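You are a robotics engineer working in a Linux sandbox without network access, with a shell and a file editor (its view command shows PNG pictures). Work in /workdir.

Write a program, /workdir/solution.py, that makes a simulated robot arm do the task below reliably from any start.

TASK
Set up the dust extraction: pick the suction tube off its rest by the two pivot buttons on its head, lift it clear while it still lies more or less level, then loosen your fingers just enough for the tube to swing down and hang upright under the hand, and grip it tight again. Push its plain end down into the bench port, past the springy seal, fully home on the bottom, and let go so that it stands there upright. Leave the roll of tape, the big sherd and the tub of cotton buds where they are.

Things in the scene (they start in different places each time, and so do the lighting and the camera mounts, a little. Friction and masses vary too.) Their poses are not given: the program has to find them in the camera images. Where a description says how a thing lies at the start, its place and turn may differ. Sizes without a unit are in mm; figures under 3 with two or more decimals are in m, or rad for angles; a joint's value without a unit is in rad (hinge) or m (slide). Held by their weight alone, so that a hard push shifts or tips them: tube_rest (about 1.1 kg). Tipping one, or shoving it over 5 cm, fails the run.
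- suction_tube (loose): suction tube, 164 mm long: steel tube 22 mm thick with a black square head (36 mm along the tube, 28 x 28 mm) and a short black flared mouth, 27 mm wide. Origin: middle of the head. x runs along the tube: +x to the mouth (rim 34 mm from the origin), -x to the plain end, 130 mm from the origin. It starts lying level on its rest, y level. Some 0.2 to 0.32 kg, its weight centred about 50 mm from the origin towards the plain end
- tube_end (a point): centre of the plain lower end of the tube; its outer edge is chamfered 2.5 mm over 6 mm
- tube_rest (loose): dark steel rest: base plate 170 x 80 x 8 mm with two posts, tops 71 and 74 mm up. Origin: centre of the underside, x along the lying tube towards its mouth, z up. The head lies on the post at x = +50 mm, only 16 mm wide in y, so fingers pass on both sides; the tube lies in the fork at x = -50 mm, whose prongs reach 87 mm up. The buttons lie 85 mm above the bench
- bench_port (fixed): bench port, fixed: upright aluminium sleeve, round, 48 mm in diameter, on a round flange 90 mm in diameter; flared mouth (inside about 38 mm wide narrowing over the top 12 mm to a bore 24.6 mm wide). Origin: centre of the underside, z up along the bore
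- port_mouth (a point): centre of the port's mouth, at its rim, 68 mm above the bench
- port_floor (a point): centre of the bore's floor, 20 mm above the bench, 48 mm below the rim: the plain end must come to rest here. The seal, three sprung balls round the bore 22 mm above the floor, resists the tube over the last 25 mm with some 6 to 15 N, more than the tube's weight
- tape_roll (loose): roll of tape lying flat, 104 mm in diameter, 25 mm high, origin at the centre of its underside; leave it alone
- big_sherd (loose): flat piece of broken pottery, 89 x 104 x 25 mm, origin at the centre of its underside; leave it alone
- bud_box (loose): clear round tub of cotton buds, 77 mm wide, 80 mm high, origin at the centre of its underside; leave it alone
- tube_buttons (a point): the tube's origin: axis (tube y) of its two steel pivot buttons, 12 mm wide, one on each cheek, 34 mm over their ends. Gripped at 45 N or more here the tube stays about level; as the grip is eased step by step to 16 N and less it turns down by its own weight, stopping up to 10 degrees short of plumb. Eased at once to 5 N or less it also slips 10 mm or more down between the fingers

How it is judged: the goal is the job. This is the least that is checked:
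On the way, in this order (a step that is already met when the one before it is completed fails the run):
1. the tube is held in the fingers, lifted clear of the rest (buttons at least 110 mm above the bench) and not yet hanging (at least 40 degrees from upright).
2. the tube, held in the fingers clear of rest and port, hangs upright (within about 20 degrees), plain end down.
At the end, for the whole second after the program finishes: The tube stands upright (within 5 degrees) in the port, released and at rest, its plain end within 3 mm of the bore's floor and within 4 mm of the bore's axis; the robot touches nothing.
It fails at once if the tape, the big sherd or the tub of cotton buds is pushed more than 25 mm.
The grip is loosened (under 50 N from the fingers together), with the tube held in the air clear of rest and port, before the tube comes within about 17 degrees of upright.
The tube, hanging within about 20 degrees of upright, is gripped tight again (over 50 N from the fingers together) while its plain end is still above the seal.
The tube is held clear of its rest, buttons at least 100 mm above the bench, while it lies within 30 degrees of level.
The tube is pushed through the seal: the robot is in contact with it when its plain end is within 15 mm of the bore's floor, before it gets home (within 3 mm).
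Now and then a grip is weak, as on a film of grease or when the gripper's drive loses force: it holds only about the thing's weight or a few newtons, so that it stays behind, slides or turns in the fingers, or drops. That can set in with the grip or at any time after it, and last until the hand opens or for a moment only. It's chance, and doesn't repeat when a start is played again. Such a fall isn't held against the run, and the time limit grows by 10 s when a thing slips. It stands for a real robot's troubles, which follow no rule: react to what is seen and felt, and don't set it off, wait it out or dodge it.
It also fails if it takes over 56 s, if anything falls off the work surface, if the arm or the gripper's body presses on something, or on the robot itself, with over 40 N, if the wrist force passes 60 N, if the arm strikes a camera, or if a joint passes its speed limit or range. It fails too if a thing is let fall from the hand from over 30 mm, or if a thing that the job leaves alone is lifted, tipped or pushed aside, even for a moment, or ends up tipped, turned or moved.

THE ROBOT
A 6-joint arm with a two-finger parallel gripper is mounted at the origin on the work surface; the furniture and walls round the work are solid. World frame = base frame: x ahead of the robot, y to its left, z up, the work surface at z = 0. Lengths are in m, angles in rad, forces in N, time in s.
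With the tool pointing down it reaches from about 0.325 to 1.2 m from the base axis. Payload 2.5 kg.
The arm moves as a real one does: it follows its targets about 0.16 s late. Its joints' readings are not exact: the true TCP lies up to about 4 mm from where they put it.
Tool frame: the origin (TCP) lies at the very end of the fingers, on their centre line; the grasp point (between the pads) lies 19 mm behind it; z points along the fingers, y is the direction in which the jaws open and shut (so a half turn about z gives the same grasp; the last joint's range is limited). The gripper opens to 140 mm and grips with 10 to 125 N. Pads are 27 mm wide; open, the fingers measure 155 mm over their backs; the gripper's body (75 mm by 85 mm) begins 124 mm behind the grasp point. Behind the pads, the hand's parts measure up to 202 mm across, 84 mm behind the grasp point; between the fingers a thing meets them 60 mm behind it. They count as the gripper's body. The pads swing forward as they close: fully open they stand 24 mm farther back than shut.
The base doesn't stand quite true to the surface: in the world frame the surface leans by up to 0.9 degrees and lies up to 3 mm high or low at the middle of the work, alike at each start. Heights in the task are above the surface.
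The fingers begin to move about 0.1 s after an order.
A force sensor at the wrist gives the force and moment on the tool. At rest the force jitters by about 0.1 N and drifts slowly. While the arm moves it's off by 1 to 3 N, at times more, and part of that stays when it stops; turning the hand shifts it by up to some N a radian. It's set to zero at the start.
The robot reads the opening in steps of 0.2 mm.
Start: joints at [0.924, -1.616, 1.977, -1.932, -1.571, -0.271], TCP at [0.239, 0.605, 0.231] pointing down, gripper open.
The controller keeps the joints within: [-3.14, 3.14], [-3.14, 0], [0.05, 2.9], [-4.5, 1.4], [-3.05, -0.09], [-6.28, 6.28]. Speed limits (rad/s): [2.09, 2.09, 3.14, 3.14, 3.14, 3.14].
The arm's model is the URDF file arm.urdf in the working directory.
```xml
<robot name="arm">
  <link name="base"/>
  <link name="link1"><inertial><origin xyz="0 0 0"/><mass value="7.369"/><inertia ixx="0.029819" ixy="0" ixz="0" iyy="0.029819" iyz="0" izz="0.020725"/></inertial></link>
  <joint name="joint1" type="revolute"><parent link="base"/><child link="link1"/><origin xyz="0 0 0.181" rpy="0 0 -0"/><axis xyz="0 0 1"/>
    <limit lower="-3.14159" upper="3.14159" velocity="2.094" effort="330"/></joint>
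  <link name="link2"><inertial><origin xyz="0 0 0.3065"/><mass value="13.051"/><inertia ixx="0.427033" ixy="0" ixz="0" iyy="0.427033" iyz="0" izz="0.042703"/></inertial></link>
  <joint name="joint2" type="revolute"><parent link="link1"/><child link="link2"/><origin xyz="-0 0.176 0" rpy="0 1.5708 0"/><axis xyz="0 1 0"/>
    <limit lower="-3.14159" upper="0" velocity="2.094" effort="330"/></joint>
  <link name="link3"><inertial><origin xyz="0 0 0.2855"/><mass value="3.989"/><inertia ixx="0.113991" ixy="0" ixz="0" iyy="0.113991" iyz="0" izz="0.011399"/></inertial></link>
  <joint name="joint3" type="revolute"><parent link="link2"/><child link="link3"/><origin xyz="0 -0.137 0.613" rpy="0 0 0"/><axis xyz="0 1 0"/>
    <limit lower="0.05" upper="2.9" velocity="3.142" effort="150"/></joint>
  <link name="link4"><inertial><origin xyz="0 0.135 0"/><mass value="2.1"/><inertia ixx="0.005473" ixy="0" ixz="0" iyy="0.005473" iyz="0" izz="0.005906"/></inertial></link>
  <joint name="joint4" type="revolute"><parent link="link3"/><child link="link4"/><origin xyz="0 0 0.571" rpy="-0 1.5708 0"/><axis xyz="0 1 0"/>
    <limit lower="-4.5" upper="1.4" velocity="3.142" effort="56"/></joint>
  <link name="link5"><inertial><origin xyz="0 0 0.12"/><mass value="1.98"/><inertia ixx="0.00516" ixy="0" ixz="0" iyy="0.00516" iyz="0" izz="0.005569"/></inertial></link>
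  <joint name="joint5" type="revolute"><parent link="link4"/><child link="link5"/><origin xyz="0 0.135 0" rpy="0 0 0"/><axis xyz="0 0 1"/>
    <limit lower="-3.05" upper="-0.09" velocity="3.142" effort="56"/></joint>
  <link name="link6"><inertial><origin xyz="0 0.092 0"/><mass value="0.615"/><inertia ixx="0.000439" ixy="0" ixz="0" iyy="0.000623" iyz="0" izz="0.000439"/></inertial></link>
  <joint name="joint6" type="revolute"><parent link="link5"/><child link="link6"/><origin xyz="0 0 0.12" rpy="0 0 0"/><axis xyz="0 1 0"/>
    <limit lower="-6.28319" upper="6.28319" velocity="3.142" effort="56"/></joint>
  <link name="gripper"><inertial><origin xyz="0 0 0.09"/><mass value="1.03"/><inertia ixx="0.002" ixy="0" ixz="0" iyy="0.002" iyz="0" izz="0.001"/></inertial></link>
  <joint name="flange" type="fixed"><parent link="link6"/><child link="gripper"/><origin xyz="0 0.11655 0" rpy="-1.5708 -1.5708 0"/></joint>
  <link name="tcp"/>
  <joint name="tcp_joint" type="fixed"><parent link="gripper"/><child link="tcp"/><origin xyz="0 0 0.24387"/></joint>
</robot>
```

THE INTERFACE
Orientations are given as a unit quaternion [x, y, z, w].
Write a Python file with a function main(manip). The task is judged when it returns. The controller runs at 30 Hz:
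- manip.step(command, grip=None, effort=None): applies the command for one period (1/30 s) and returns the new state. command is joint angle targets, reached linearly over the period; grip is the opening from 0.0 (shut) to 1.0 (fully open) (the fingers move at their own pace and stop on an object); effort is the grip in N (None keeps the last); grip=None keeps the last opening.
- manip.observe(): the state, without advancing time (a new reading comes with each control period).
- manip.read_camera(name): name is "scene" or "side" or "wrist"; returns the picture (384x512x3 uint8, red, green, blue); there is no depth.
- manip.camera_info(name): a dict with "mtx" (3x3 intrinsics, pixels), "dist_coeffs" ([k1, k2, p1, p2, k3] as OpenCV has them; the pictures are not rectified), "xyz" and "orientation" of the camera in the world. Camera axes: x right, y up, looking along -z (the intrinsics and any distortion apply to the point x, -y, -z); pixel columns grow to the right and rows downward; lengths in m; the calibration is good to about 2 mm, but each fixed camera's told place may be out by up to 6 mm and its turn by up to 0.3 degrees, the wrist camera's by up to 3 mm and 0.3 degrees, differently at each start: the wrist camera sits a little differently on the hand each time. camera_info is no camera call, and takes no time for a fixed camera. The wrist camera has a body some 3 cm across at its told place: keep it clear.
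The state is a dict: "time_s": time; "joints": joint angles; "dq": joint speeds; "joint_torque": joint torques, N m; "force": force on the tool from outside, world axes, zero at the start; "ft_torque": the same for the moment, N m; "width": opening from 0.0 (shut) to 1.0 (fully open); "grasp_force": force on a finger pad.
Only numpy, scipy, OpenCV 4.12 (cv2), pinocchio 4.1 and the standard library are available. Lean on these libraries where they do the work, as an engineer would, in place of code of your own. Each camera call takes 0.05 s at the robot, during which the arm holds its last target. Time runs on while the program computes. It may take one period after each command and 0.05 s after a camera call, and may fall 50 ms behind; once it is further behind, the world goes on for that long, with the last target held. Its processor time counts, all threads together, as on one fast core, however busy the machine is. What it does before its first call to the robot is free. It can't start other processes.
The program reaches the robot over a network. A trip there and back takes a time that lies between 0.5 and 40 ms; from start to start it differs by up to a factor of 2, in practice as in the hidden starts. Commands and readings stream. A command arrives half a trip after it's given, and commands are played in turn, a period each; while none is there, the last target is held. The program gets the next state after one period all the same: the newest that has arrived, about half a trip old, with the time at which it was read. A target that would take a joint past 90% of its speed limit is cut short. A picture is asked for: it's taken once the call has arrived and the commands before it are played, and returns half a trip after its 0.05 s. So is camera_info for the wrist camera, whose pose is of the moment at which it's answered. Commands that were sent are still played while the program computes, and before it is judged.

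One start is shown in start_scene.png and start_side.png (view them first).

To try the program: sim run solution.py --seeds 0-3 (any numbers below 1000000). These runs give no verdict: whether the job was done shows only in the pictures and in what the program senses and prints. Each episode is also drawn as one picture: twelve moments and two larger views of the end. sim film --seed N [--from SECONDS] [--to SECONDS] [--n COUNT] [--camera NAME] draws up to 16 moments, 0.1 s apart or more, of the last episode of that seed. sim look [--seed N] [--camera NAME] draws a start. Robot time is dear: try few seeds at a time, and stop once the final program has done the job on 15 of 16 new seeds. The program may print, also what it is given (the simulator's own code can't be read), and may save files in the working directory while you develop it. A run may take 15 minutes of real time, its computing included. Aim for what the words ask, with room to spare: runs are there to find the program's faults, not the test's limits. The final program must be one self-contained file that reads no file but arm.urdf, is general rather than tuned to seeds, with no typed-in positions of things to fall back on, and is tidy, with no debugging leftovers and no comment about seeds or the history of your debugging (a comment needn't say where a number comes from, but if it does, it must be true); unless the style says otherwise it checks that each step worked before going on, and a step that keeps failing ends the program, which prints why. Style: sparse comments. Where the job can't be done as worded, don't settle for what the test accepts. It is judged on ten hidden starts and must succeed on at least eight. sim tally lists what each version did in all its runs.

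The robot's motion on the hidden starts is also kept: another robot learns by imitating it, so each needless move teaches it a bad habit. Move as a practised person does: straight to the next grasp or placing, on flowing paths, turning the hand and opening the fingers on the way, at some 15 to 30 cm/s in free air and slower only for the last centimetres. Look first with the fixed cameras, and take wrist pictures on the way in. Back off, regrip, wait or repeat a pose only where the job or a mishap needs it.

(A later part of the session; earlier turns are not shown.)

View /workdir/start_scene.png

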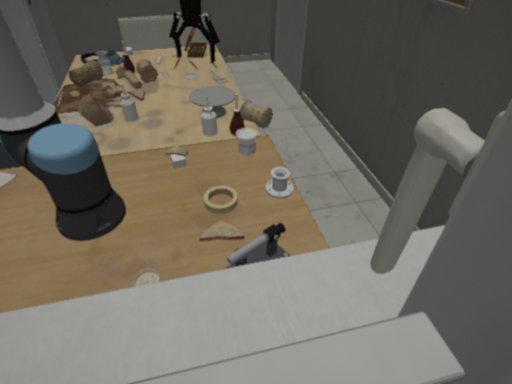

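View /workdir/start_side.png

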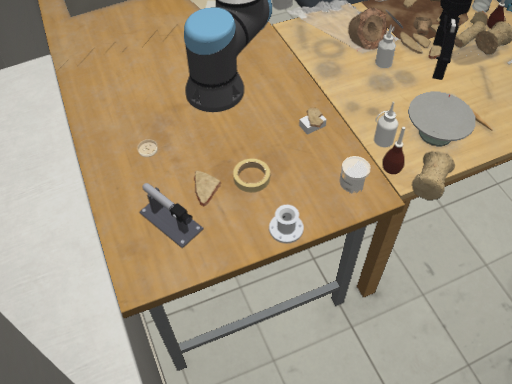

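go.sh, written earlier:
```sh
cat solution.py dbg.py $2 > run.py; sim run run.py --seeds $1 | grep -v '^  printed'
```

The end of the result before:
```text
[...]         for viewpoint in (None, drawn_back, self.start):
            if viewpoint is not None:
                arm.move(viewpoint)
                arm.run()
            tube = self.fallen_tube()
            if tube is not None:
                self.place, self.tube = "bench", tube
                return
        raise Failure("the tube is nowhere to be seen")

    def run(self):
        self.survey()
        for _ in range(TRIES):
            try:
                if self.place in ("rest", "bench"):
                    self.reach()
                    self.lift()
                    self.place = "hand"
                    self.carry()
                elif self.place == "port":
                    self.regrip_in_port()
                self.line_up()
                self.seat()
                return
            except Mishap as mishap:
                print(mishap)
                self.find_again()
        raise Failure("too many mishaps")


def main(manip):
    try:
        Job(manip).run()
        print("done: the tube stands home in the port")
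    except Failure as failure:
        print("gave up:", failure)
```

```bash
cd /workdir; sed -i 's/^HOME_FORCE, JAM_FORCE = .*/HOME_FORCE, JAM_FORCE = 24.0, 30.0/' solution.py; sim run solution.py --seeds 100-107 | grep -v '^  printed'
```

```text
seed 100: ran (12.44 s, 0.17 s of it while the program computed)
  peaks (forces smoothed over 0.04 s; joint_speed as a share of its limit): {'wrist_N': 29.23, 'joint_speed': 0.25}
    done: the tube stands home in the port
seed 101: ran (13.23 s, 0.16 s of it while the program computed)
  peaks (forces smoothed over 0.04 s; joint_speed as a share of its limit): {'wrist_N': 30.48, 'joint_speed': 0.3}
    done: the tube stands home in the port
seed 102: ran (12.36 s, 0.16 s of it while the program computed)
  peaks (forces smoothed over 0.04 s; joint_speed as a share of its limit): {'wrist_N': 32.8, 'joint_speed': 0.25}
    done: the tube stands home in the port
seed 103: ran (13.67 s, 0.16 s of it while the program computed)
  peaks (forces smoothed over 0.04 s; joint_speed as a share of its limit): {'wrist_N': 35.91, 'joint_speed': 0.35}
    done: the tube stands home in the port
seed 104: ran (12.39 s, 0.22 s of it while the program computed)
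  peaks (forces smoothed over 0.04 s; joint_speed as a share of its limit): {'wrist_N': 32.66, 'joint_speed': 0.24}
    done: the tube stands home in the port
seed 105: ran (12.47 s, 0.62 s of it while the program computed)
  peaks (forces smoothed over 0.04 s; joint_speed as a share of its limit): {'wrist_N': 29.95, 'joint_speed': 0.23}
    done: the tube stands home in the port
seed 106: ran (13.34 s, 0.23 s of it while the program computed)
  peaks (forces smoothed over 0.04 s; joint_speed as a share of its limit): {'wrist_N': 31.8, 'joint_speed': 0.31}
    done: the tube stands home in the port
seed 107: ran (17.48 s, 0.27 s of it while the program computed)
  peaks (forces smoothed over 0.04 s; joint_speed as a share of its limit): {'wrist_N': 36.39, 'joint_speed': 0.24}
    the tube slid in the fingers
    done: the tube stands home in the port
seed 100 drawn, picture: /workdir/pics/film_51_100.png
seed 101 drawn, picture: /workdir/pics/film_51_101.png
seed 102 drawn, picture: /workdir/pics/film_51_102.png
seed 103 drawn, picture: /workdir/pics/film_51_103.png
seed 104 drawn, picture: /workdir/pics/film_51_104.png
seed 105 drawn, picture: /workdir/pics/film_51_105.png
seed 106 drawn, picture: /workdir/pics/film_51_106.png
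seed 107 drawn, picture: /workdir/pics/film_51_107.png
8 run
```

```bash
cd /workdir; sim film --seed 107 --from 5.5 --to 16 --n 16 --camera wrist;  sim film --seed 105 --from 3.5 --to 9 --n 16 --camera scene; sim run solution.py --seeds 108-115 | grep -v '^  printed'
```

```text
picture: /workdir/pics/part_1_107.png
picture: /workdir/pics/part_2_105.png
seed 108: ran (12.57 s, 0.22 s of it while the program computed)
  peaks (forces smoothed over 0.04 s; joint_speed as a share of its limit): {'wrist_N': 34.57, 'joint_speed': 0.24}
    done: the tube stands home in the port
seed 109: ran (13.62 s, 0.23 s of it while the program computed)
  peaks (forces smoothed over 0.04 s; joint_speed as a share of its limit): {'wrist_N': 30.45, 'joint_speed': 0.3}
    done: the tube stands home in the port
seed 110: ran (13.27 s, 0.21 s of it while the program computed)
  peaks (forces smoothed over 0.04 s; joint_speed as a share of its limit): {'wrist_N': 30.55, 'joint_speed': 0.3}
    done: the tube stands home in the port
seed 111: ran (12.39 s, 0.22 s of it while the program computed)
  peaks (forces smoothed over 0.04 s; joint_speed as a share of its limit): {'wrist_N': 33.91, 'joint_speed': 0.26}
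    done: the tube stands home in the port
seed 112: ran (12.97 s, 0.23 s of it while the program computed)
  peaks (forces smoothed over 0.04 s; joint_speed as a share of its limit): {'wrist_N': 34.24, 'joint_speed': 0.26}
    done: the tube stands home in the port
seed 113: ran (12.57 s, 0.23 s of it while the program computed)
  peaks (forces smoothed over 0.04 s; joint_speed as a share of its limit): {'wrist_N': 34.76, 'joint_speed': 0.26}
    done: the tube stands home in the port
seed 114: ran (13.37 s, 0.23 s of it while the program computed)
  peaks (forces smoothed over 0.04 s; joint_speed as a share of its limit): {'wrist_N': 33.69, 'joint_speed': 0.29}
    done: the tube stands home in the port
seed 115: ran (13.84 s, 0.24 s of it while the program computed)
  peaks (forces smoothed over 0.04 s; joint_speed as a share of its limit): {'wrist_N': 37.13, 'joint_speed': 0.31}
    done: the tube stands home in the port
seed 108 drawn, picture: /workdir/pics/film_59_108.png
seed 109 drawn, picture: /workdir/pics/film_59_109.png
seed 110 drawn, picture: /workdir/pics/film_59_110.png
seed 111 drawn, picture: /workdir/pics/film_59_111.png
seed 112 drawn, picture: /workdir/pics/film_59_112.png
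seed 113 drawn, picture: /workdir/pics/film_59_113.png
seed 114 drawn, picture: /workdir/pics/film_59_114.png
seed 115 drawn, picture: /workdir/pics/film_59_115.png
8 run
```

```bash
cd /workdir; python - <<'E'
import cv2,glob,numpy as np
I=[cv2.imread(glob.glob('pics/film_5[19]_%d.png'%s)[0]) for s in range(100,116)]
S=[i[675+130:675+400,600+110:600+520] for i in I]
cv2.imwrite('pics/a.png',cv2.resize(np.vstack([np.hstack(S[r*4:r*4+4]) for r in range(4)]),None,fx=1.2,fy=1.2,interpolation=cv2.INTER_CUBIC))
W=[cv2.resize(i[675+150:675+330,220:400],None,fx=1.3,fy=1.3) for i in I]
cv2.imwrite('pics/b.png',np.vstack([np.hstack(W[r*8:r*8+8]) for r in range(2)]))
E
sim tally | tail -8
```

View /workdir/pics/a.png

View /workdir/pics/b.png

View /workdir/pics/part_1_107.png

View /workdir/pics/part_2_105.png

```text
version 9, run.py: 3 runs, on seeds 7-9; peak wrist force 36 N, highest fall 533 mm, largest shift of a thing to be left alone 0 mm
version 10, run.py: 1 runs, on seeds 8; peak wrist force 33 N, highest fall 89 mm, largest shift of a thing to be left alone 0 mm
version 11, run.py: 1 runs, on seeds 11; peak wrist force 29 N, highest fall 3 mm, largest shift of a thing to be left alone 0 mm
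version 12, run.py: 1 runs, on seeds 12; peak wrist force 31 N, highest fall 1 mm, largest shift of a thing to be left alone 0 mm
version 13, run.py: 4 runs, on seeds 13-16; peak wrist force 32 N, highest fall 165 mm, largest shift of a thing to be left alone 0 mm
version 14, run.py: 3 runs, on seeds 7,14,16; peak wrist force 32 N, highest fall 111 mm, largest shift of a thing to be left alone 0 mm
version 15, run.py: 1 runs, on seeds 17; peak wrist force 30 N, highest fall 0 mm, largest shift of a thing to be left alone 0 mm
version 16, solution.py as it stands: 16 runs, on seeds 100-115; peak wrist force 37 N, highest fall 0 mm, largest shift of a thing to be left alone 0 mm
```

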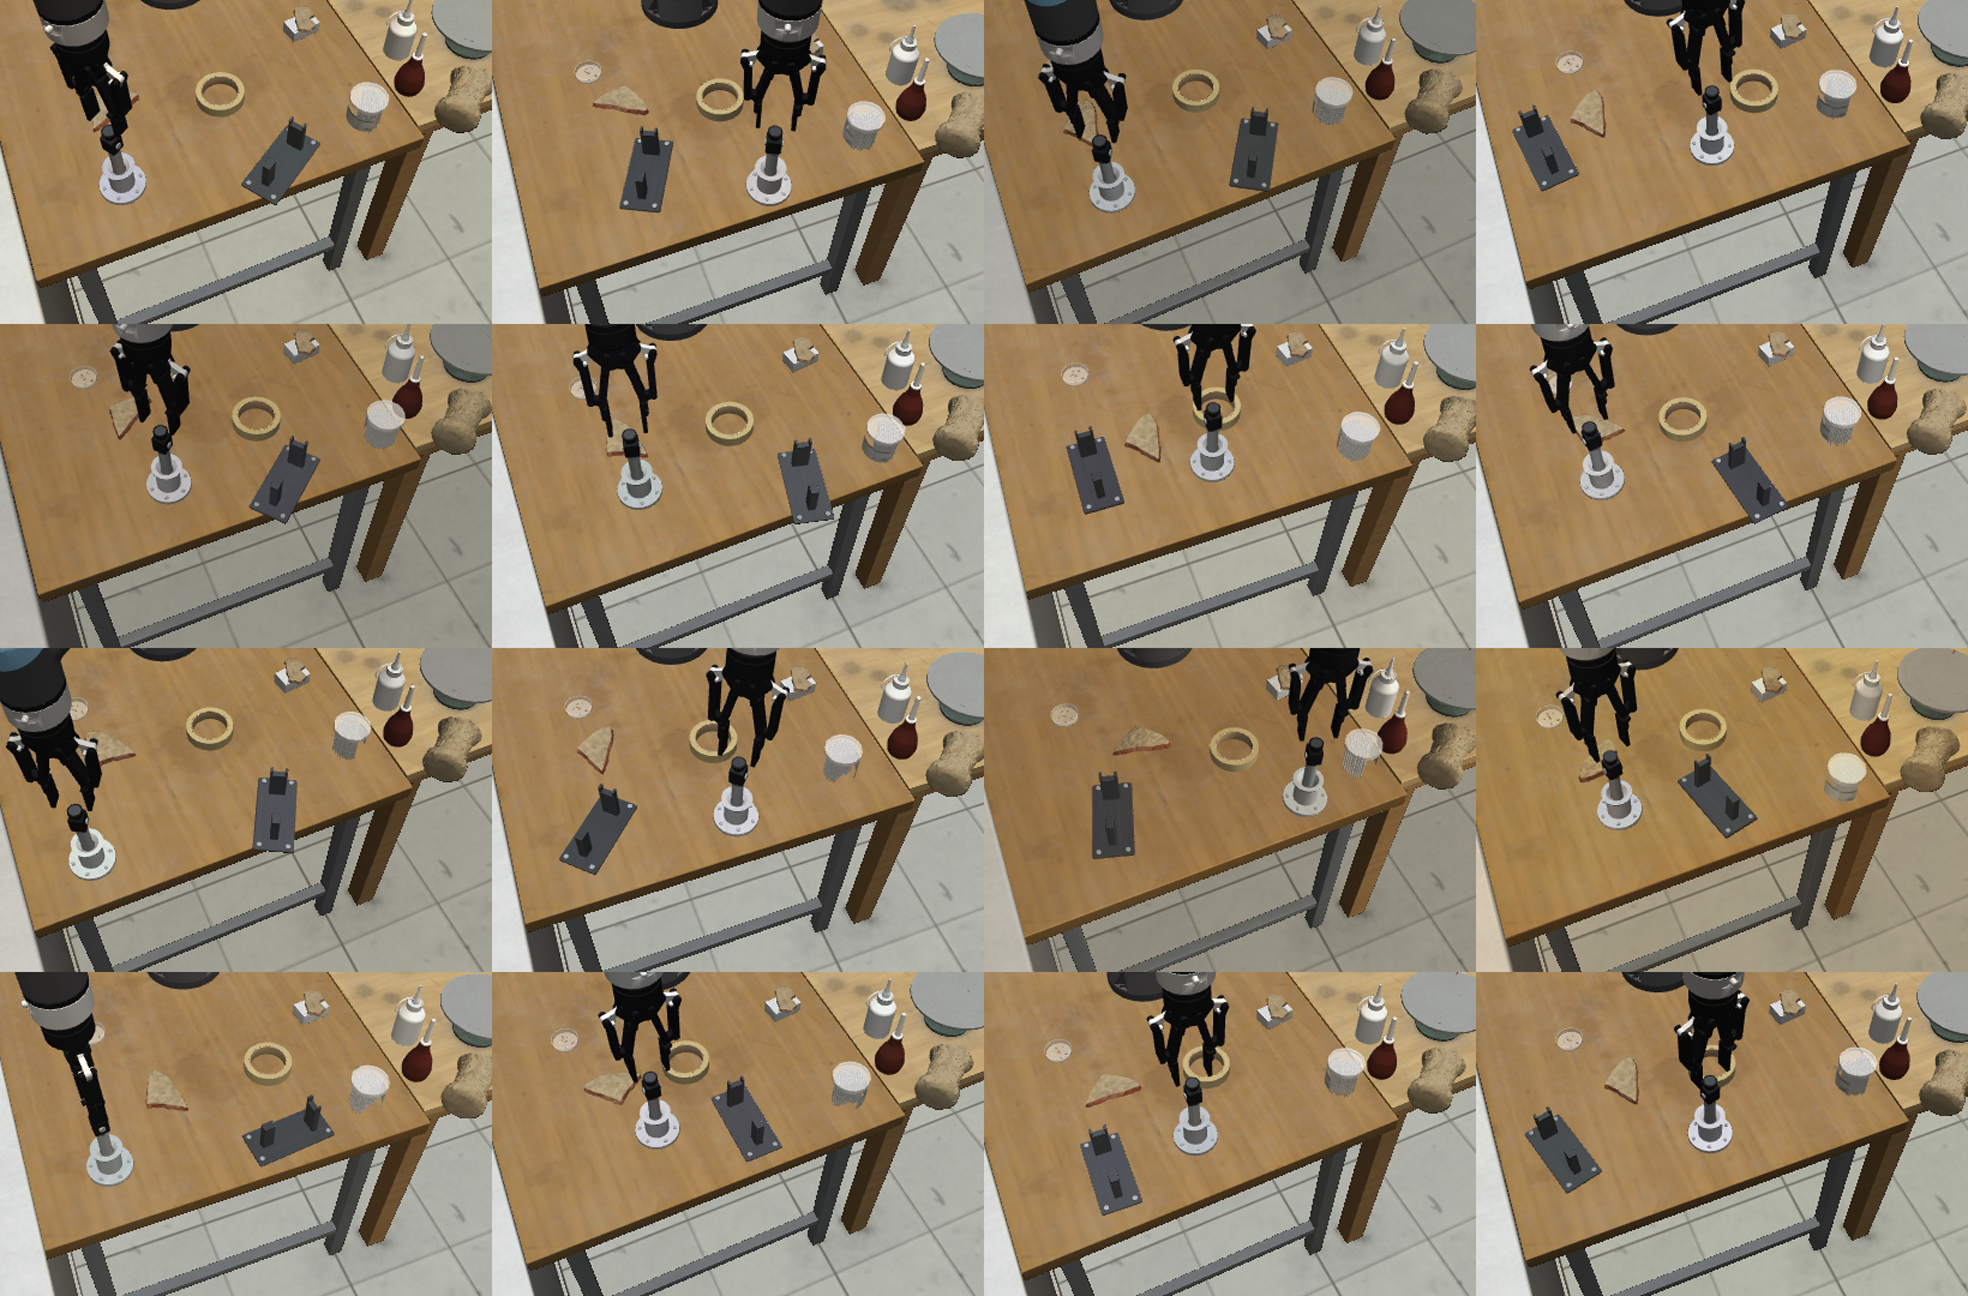

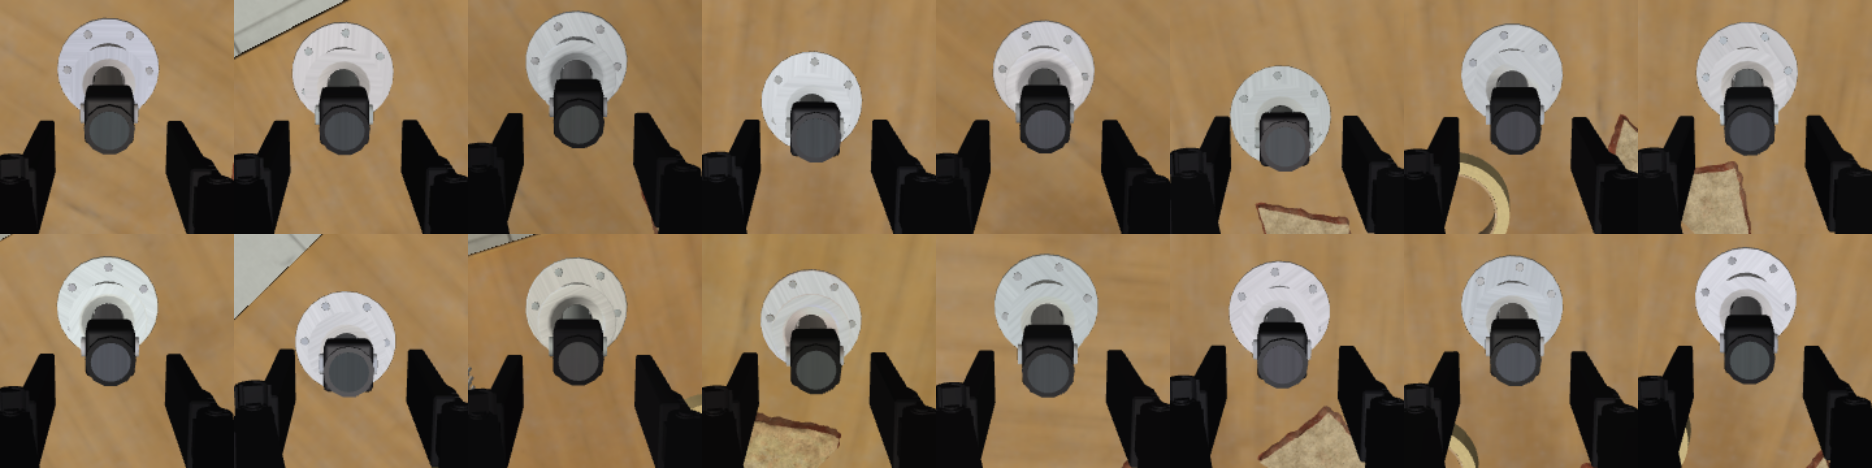

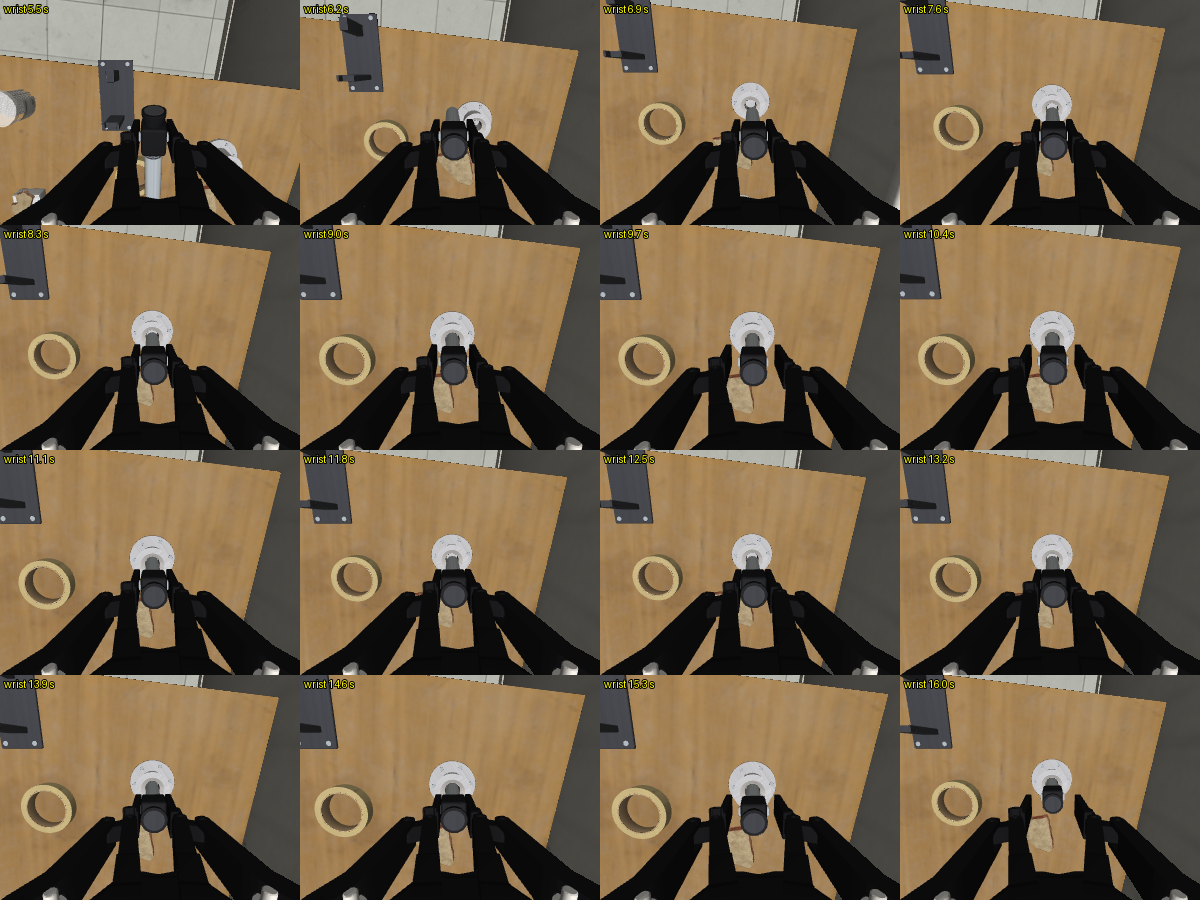

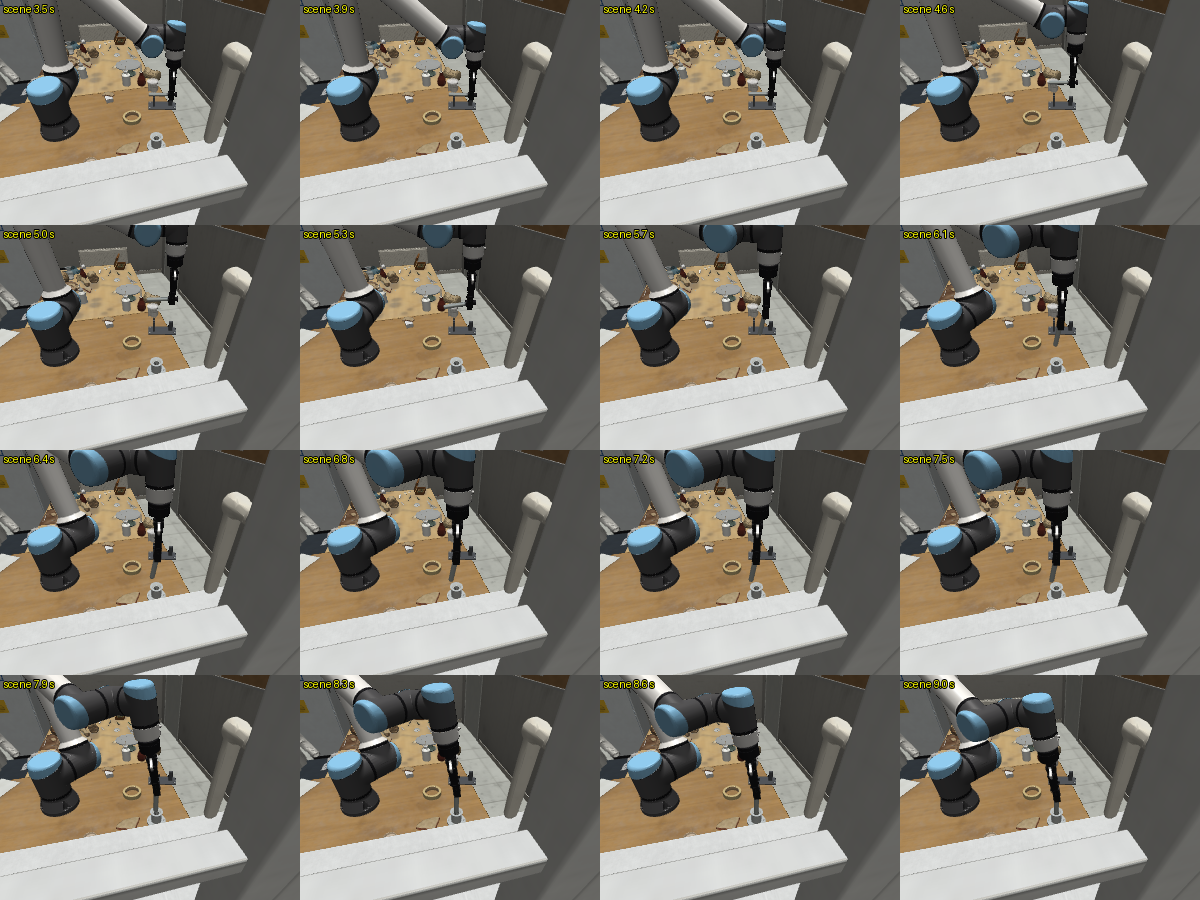

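```bash
cd /workdir; sim tally; mkdir -p /tmp/scratch; for f in *.py go.sh data __pycache__; do [ "$f" != solution.py ] && mv $f /tmp/scratch/; done; ls; grep -n '#' solution.py
```

```text
versions 1-4: 18 runs
version 5, run.py: 2 runs, on seeds 3-4; peak wrist force 28 N, highest fall 0 mm, largest shift of a thing to be left alone 0 mm
version 6, run.py: 6 runs, on seeds 5-10; peak wrist force 64 N, highest fall 0 mm, largest shift of a thing to be left alone 0 mm
version 7, run.py: 1 runs, on seeds 7; peak wrist force 33 N, highest fall 0 mm, largest shift of a thing to be left alone 0 mm
version 8, run.py: 2 runs, on seeds 5-6; peak wrist force 26 N, highest fall 549 mm, largest shift of a thing to be left alone 0 mm
version 9, run.py: 3 runs, on seeds 7-9; peak wrist force 36 N, highest fall 533 mm, largest shift of a thing to be left alone 0 mm
version 10, run.py: 1 runs, on seeds 8; peak wrist force 33 N, highest fall 89 mm, largest shift of a thing to be left alone 0 mm
version 11, run.py: 1 runs, on seeds 11; peak wrist force 29 N, highest fall 3 mm, largest shift of a thing to be left alone 0 mm
version 12, run.py: 1 runs, on seeds 12; peak wrist force 31 N, highest fall 1 mm, largest shift of a thing to be left alone 0 mm
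version 13, run.py: 4 runs, on seeds 13-16; peak wrist force 32 N, highest fall 165 mm, largest shift of a thing to be left alone 0 mm
version 14, run.py: 3 runs, on seeds 7,14,16; peak wrist force 32 N, highest fall 111 mm, largest shift of a thing to be left alone 0 mm
version 15, run.py: 1 runs, on seeds 17; peak wrist force 30 N, highest fall 0 mm, largest shift of a thing to be left alone 0 mm
version 16, solution.py as it stands: 16 runs, on seeds 100-115; peak wrist force 37 N, highest fall 0 mm, largest shift of a thing to be left alone 0 mm
arm.urdf
pics
solution.py
start_scene.png
start_side.png
16:ORDER_STIFFNESS, READING_STIFFNESS = 17800.0, 22000.0  # measured pad force per metre of opening, ordered and read
17:EMPTY = 0.018  # fingers closer than this hold nothing
38:# ---------------------------------------------------------------- geometry
85:# ---------------------------------------------------------------- shape models
86:# An outline is an array of points, each followed by the edge's direction there.
171:# ---------------------------------------------------------------- vision
322:# ---------------------------------------------------------------- motion
473:# ---------------------------------------------------------------- the job
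479:        self.place = "rest"  # where the tube is: rest, bench, hand or port
480:        self.pivot = 0.0  # where along the tube it is gripped
512:            # A tube that has fallen with a button up cannot be taken by the buttons: it turns on its mouth's rim.
mv: cannot stat '__pycache__': No such file or directory
```

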